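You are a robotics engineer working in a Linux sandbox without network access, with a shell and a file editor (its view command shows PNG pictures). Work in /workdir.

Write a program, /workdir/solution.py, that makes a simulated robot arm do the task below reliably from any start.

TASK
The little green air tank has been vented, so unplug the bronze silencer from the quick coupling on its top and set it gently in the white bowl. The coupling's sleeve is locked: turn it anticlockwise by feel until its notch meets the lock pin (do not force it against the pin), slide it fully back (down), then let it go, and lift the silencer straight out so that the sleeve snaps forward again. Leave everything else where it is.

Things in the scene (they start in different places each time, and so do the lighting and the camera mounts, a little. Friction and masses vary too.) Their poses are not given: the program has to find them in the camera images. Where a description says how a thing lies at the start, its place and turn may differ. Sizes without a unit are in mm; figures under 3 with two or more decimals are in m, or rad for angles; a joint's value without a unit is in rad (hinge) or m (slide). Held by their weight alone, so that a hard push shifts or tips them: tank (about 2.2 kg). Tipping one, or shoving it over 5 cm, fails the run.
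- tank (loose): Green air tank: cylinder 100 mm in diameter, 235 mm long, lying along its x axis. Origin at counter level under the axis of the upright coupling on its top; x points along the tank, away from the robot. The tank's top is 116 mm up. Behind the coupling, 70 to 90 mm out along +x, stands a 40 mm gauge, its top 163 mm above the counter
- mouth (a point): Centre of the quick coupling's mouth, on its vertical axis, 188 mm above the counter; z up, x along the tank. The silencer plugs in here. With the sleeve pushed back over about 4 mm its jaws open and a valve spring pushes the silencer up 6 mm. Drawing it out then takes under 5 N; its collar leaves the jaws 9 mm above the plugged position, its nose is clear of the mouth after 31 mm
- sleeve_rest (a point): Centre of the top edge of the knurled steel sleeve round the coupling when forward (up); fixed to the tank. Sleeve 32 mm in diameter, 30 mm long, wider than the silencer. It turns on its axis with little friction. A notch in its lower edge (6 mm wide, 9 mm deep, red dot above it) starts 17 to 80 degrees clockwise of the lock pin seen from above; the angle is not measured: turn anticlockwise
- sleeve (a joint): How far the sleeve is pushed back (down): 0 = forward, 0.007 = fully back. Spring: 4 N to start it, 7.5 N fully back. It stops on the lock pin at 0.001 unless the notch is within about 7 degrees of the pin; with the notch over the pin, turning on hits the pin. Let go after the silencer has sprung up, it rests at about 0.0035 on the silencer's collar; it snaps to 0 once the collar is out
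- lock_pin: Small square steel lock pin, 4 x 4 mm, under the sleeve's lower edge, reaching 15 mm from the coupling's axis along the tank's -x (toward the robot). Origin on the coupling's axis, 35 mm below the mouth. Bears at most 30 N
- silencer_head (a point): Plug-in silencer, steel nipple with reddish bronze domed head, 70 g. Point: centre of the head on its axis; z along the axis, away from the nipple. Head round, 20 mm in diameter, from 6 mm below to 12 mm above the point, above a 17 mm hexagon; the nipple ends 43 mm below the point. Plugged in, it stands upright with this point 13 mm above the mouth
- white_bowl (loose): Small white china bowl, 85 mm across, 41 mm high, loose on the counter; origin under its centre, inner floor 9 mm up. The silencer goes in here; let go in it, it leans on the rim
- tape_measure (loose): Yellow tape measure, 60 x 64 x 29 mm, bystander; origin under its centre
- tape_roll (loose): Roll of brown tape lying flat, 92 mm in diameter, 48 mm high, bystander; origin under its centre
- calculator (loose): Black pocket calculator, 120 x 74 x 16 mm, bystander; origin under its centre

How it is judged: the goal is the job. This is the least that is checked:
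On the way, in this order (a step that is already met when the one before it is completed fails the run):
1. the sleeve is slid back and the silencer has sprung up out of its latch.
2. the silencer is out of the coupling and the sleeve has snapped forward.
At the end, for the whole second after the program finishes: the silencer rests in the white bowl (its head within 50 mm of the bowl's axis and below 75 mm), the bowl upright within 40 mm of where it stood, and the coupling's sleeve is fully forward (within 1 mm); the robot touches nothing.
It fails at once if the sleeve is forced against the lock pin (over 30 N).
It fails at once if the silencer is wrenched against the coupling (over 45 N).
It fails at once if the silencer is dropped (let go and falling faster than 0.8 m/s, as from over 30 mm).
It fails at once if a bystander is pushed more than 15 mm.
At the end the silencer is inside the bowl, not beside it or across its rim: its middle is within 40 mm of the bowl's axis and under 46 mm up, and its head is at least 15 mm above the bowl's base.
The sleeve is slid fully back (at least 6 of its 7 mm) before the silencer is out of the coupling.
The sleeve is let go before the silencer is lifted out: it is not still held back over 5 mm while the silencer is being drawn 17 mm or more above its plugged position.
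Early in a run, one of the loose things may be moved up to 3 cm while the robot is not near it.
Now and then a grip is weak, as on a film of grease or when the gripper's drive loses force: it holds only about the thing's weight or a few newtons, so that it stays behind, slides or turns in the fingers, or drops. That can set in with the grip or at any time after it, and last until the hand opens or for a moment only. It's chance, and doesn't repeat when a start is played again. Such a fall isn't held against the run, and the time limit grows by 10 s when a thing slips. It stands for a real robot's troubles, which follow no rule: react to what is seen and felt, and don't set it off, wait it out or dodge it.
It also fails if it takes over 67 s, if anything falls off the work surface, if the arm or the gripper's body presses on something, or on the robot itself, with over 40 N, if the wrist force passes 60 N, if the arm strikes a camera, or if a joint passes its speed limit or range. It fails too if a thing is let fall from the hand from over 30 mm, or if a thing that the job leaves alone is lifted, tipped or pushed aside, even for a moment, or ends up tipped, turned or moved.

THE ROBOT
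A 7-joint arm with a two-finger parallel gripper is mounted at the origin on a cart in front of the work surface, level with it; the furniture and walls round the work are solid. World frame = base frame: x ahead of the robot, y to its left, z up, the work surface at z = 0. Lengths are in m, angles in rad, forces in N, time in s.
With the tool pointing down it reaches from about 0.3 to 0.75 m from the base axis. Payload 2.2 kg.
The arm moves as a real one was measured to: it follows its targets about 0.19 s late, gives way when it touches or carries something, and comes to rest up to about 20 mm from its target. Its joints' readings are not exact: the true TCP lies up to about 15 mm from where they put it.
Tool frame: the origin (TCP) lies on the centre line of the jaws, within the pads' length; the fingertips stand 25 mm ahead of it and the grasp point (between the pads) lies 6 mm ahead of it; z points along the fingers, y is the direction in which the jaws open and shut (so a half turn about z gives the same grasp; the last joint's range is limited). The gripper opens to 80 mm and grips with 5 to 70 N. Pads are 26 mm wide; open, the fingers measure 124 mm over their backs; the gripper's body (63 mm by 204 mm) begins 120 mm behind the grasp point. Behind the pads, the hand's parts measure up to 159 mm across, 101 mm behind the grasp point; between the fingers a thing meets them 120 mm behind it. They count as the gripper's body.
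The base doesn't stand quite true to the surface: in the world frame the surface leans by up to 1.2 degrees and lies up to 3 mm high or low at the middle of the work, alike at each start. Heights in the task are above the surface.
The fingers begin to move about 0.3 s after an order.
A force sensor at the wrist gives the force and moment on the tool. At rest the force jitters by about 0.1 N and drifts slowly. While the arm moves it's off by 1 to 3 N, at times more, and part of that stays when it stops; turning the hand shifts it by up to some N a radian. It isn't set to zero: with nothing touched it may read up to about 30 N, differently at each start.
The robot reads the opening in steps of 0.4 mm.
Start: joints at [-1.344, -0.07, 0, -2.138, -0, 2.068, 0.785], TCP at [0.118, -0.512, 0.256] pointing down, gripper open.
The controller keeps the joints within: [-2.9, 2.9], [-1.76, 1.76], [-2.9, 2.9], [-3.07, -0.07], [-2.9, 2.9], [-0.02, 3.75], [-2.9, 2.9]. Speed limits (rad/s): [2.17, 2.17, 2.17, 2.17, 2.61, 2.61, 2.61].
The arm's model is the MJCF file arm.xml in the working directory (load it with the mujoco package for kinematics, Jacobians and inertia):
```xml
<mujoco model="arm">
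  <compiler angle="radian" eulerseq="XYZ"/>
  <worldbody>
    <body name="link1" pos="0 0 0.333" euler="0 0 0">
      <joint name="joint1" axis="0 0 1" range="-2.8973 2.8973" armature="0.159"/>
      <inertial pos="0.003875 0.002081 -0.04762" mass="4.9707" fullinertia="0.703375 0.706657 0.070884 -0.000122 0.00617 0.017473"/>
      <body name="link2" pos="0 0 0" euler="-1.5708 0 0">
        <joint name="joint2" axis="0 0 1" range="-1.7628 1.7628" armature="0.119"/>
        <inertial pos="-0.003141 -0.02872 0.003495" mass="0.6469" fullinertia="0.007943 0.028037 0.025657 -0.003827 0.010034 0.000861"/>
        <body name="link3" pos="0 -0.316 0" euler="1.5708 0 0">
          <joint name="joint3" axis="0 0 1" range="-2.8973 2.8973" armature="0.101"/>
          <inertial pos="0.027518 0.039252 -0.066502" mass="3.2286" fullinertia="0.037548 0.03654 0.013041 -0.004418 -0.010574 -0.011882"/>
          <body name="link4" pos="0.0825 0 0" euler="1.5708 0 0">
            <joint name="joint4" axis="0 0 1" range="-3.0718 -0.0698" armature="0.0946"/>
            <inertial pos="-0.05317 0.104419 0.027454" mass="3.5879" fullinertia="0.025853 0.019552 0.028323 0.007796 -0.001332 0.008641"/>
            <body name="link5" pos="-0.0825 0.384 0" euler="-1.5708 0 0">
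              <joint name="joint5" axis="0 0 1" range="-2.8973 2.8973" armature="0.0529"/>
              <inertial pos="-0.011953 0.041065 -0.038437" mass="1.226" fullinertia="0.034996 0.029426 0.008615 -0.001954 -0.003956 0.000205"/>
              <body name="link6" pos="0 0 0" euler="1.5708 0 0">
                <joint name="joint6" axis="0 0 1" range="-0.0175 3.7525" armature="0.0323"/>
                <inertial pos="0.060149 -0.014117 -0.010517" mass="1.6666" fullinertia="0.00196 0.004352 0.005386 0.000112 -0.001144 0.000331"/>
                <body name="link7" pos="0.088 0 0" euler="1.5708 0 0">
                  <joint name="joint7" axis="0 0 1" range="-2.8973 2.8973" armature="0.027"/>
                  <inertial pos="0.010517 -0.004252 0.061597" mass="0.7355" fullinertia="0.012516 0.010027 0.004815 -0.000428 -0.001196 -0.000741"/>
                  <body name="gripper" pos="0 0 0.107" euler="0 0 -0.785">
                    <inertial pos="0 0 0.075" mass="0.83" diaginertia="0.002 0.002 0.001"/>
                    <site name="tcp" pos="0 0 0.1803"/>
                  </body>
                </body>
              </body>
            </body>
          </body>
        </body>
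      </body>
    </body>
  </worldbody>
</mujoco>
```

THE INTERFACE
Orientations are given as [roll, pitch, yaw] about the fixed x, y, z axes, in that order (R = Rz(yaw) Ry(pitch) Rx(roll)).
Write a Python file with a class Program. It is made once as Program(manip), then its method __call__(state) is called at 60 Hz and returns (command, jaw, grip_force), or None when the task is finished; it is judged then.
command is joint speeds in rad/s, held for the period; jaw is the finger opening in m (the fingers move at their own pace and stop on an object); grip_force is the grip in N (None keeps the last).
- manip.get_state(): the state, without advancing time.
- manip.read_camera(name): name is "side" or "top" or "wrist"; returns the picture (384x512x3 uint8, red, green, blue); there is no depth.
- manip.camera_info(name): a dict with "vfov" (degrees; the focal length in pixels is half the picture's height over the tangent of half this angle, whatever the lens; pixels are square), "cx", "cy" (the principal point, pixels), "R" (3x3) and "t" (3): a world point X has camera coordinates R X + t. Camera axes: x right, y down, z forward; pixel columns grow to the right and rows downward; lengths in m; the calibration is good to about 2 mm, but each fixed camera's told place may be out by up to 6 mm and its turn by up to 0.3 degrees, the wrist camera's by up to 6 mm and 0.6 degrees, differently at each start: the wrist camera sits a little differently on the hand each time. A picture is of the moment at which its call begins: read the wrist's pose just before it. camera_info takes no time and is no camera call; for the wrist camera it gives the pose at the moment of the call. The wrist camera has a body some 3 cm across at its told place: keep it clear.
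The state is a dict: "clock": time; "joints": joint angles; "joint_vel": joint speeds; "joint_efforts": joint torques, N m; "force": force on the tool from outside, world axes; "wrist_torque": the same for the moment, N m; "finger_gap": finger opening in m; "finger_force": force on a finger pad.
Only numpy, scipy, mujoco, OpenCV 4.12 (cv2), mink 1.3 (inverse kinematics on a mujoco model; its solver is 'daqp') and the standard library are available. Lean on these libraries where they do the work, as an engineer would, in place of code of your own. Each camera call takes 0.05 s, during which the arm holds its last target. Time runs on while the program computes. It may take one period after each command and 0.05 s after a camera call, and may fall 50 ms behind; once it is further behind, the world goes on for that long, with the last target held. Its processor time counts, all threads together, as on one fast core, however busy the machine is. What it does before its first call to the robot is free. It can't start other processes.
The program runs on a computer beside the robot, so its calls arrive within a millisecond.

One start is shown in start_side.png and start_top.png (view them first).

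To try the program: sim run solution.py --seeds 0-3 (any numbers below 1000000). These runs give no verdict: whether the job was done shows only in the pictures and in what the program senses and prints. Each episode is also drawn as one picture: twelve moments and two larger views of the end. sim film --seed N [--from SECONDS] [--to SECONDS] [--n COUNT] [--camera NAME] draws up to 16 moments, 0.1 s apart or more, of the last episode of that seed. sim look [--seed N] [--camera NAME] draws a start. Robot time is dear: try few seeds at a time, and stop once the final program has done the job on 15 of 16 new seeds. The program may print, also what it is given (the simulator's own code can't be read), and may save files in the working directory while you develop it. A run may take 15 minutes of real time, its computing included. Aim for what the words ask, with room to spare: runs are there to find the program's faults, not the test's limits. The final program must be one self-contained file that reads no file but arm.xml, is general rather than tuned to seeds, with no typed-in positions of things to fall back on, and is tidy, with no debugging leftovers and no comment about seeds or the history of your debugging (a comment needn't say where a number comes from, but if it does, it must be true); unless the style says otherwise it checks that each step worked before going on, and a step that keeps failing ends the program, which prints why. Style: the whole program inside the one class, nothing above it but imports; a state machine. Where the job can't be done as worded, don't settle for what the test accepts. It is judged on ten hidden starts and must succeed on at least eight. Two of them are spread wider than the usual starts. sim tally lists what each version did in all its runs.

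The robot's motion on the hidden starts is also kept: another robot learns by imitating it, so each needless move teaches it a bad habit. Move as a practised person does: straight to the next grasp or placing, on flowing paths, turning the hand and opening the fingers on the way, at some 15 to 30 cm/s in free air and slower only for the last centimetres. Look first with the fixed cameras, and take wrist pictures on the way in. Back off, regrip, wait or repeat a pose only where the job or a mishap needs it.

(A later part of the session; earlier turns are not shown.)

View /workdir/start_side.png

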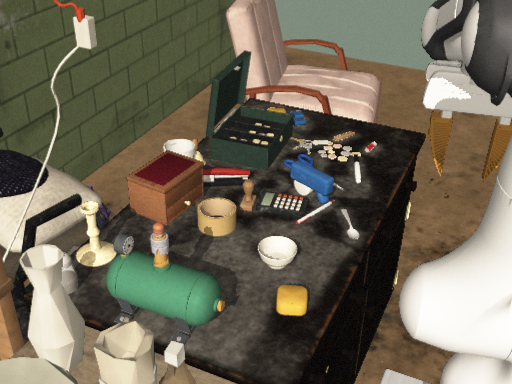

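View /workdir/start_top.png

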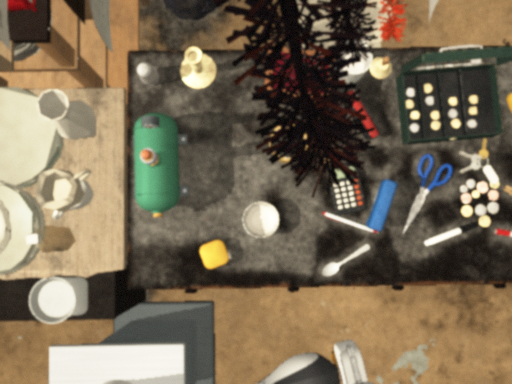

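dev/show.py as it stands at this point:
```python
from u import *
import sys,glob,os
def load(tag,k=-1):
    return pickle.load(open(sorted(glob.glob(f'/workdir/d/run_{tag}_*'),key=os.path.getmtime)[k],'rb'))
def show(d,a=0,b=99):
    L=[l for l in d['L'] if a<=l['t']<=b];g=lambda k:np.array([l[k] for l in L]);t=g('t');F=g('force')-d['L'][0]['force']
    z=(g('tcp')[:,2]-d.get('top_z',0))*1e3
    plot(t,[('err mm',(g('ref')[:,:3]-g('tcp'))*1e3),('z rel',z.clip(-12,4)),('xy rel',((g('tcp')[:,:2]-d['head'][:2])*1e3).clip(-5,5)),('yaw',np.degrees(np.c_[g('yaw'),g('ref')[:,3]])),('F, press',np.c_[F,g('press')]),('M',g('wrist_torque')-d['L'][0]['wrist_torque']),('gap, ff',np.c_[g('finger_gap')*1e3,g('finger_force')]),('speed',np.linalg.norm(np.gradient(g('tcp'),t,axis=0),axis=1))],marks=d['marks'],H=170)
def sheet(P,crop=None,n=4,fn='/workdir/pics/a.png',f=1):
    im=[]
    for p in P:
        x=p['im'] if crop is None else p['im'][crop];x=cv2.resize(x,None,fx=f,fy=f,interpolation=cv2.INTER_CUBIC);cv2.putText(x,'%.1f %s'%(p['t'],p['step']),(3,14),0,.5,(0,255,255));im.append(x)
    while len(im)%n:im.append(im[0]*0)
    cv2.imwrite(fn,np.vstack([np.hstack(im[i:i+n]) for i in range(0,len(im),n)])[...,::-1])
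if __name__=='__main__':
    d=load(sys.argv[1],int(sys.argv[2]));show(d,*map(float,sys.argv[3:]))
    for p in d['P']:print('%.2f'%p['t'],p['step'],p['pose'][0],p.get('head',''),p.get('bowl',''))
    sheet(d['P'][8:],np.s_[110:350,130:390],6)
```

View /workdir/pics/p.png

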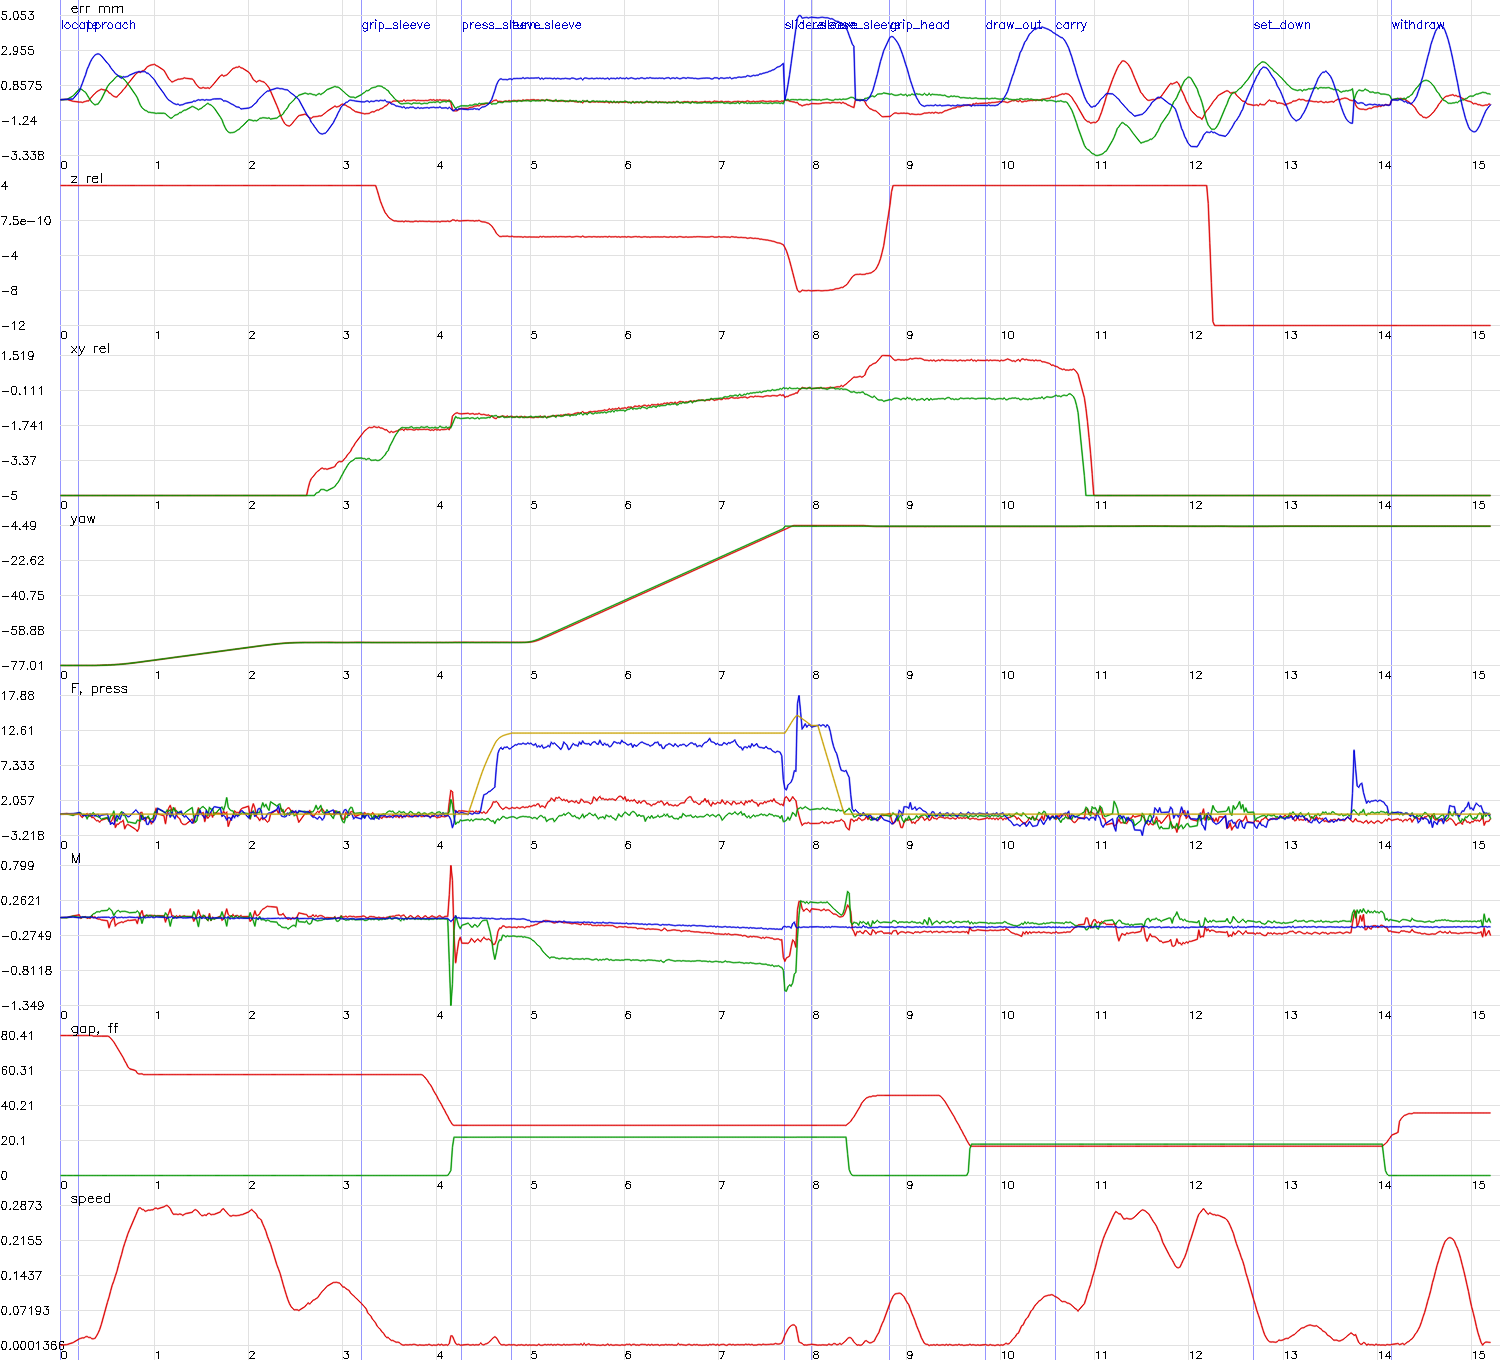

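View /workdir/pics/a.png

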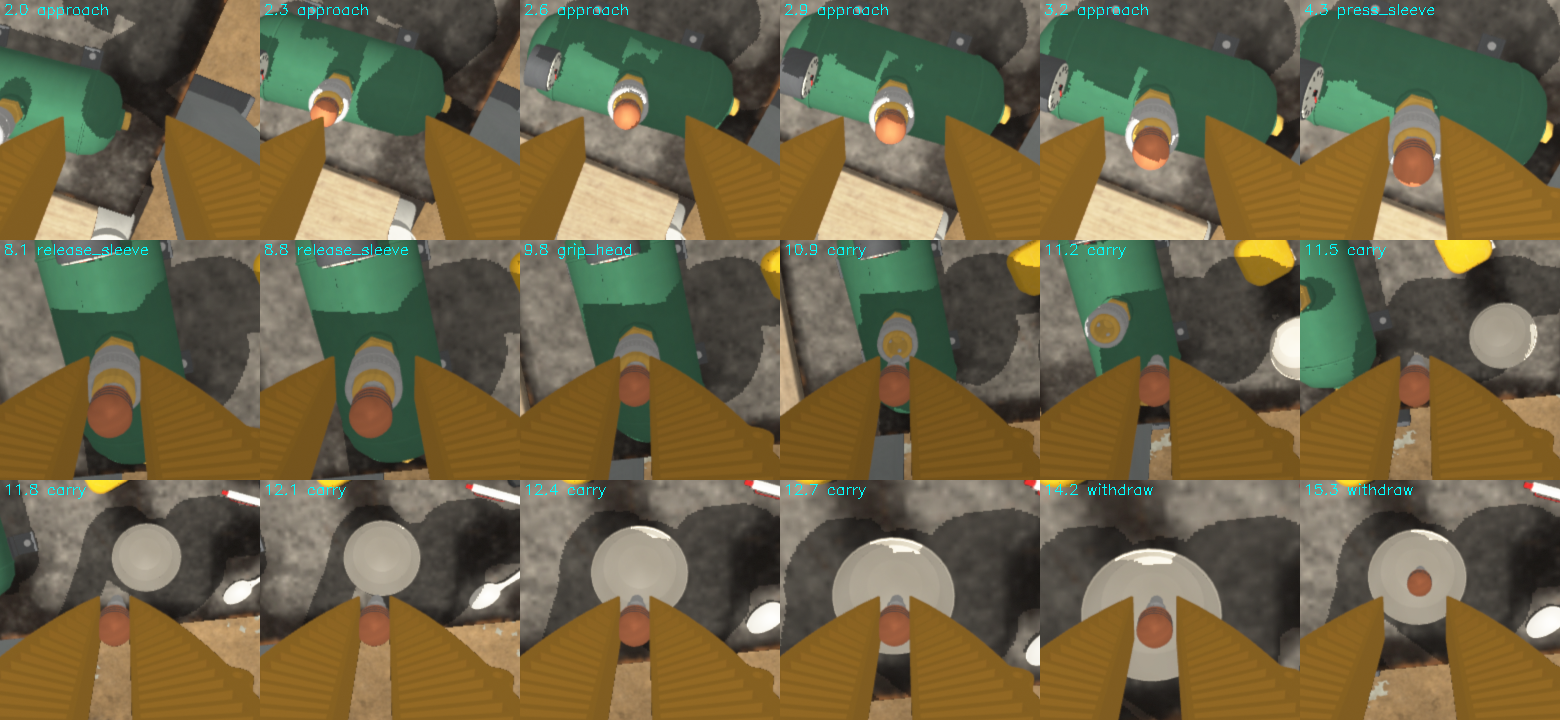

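View /workdir/pics/film_6_0.png

```bash
cd /workdir; python dev/show.py a -1 6.9 11 >/dev/null; cd dev; python -c "
from show import *
d=load('a');P=d['P'];sheet([P[i] for i in (12,13,14,15,16,17,-2,-1)],np.s_[190:330,190:310],4,f=4)
for l in d['L'][::40]:print('%.1f'%l['t'],l['step'],l['finger_gap'],l['finger_force'])"
```

View /workdir/pics/p.png

View /workdir/pics/a.png

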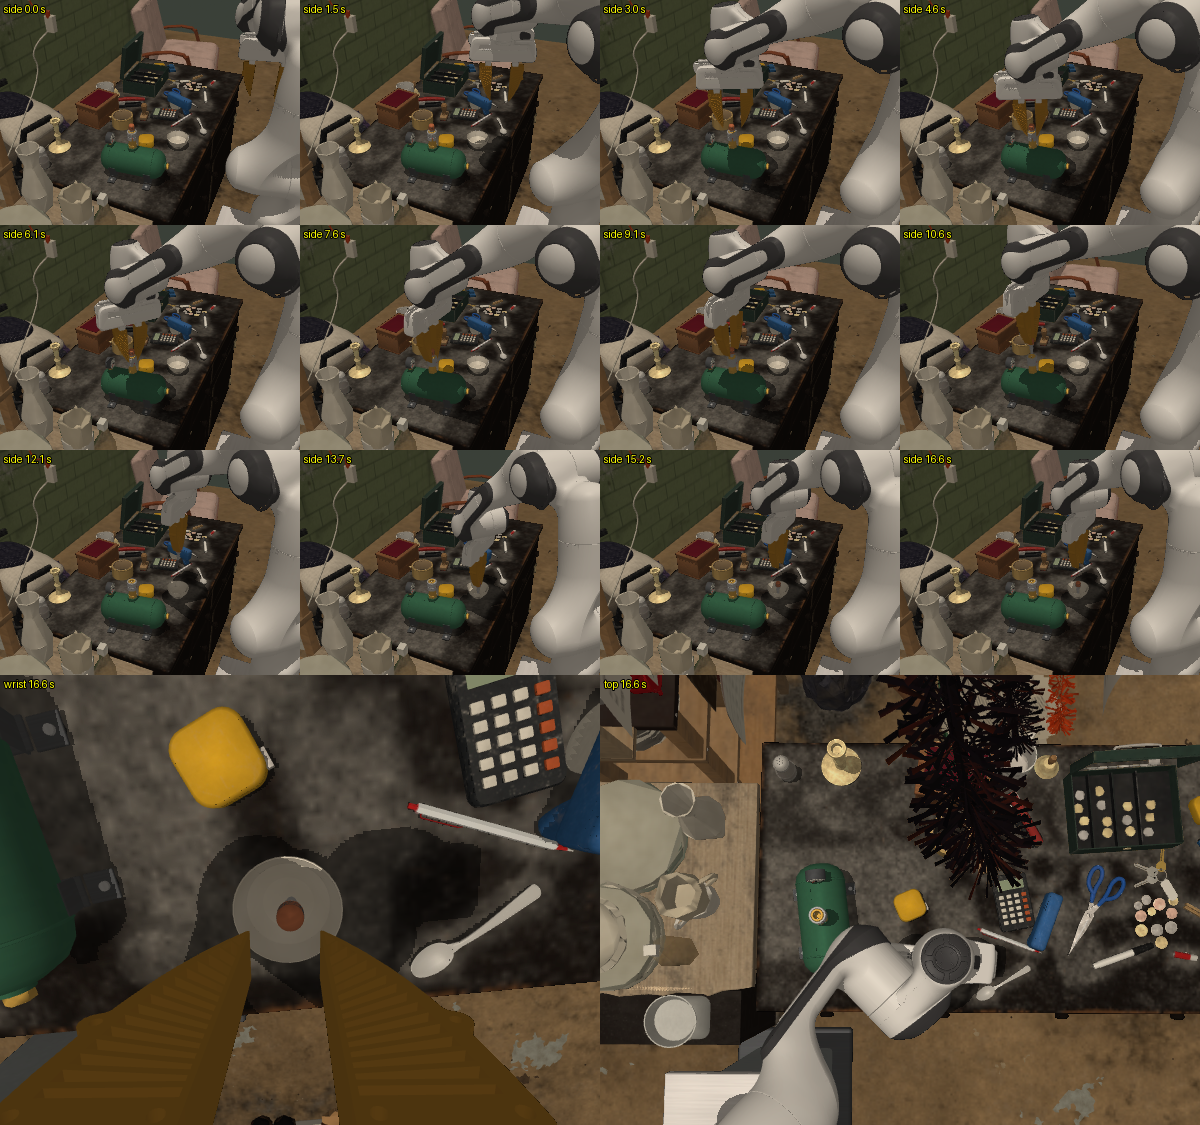

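```text
0.0 locate 0.08041 0.0
0.9 approach 0.05797 0.0
1.7 approach 0.05797 0.0
2.5 approach 0.05797 0.0
3.3 grip_sleeve 0.05797 0.0
4.0 grip_sleeve 0.047124 0.0
4.7 press_sleeve 0.028797999999999997 22.011591887458053
5.4 turn_sleeve 0.028797999999999997 22.014696238079523
6.0 turn_sleeve 0.028797999999999997 22.012860123159044
6.7 turn_sleeve 0.028797999999999997 22.011183719114342
7.4 turn_sleeve 0.028797999999999997 22.007820828239346
8.1 release_sleeve 0.028797999999999997 22.014688560193463
8.8 release_sleeve 0.046002 0.0
9.5 grip_head 0.036652 0.0
10.2 draw_out 0.016829999999999998 17.998610883951187
10.9 carry 0.016829999999999998 17.9988531768322
11.7 carry 0.016829999999999998 17.99885720014572
12.5 carry 0.016829999999999998 17.998766005039215
13.2 set_down 0.016829999999999998 17.99880489706993
13.9 set_down 0.016829999999999998 18.00193391740322
14.6 withdraw 0.035904 0.0
```

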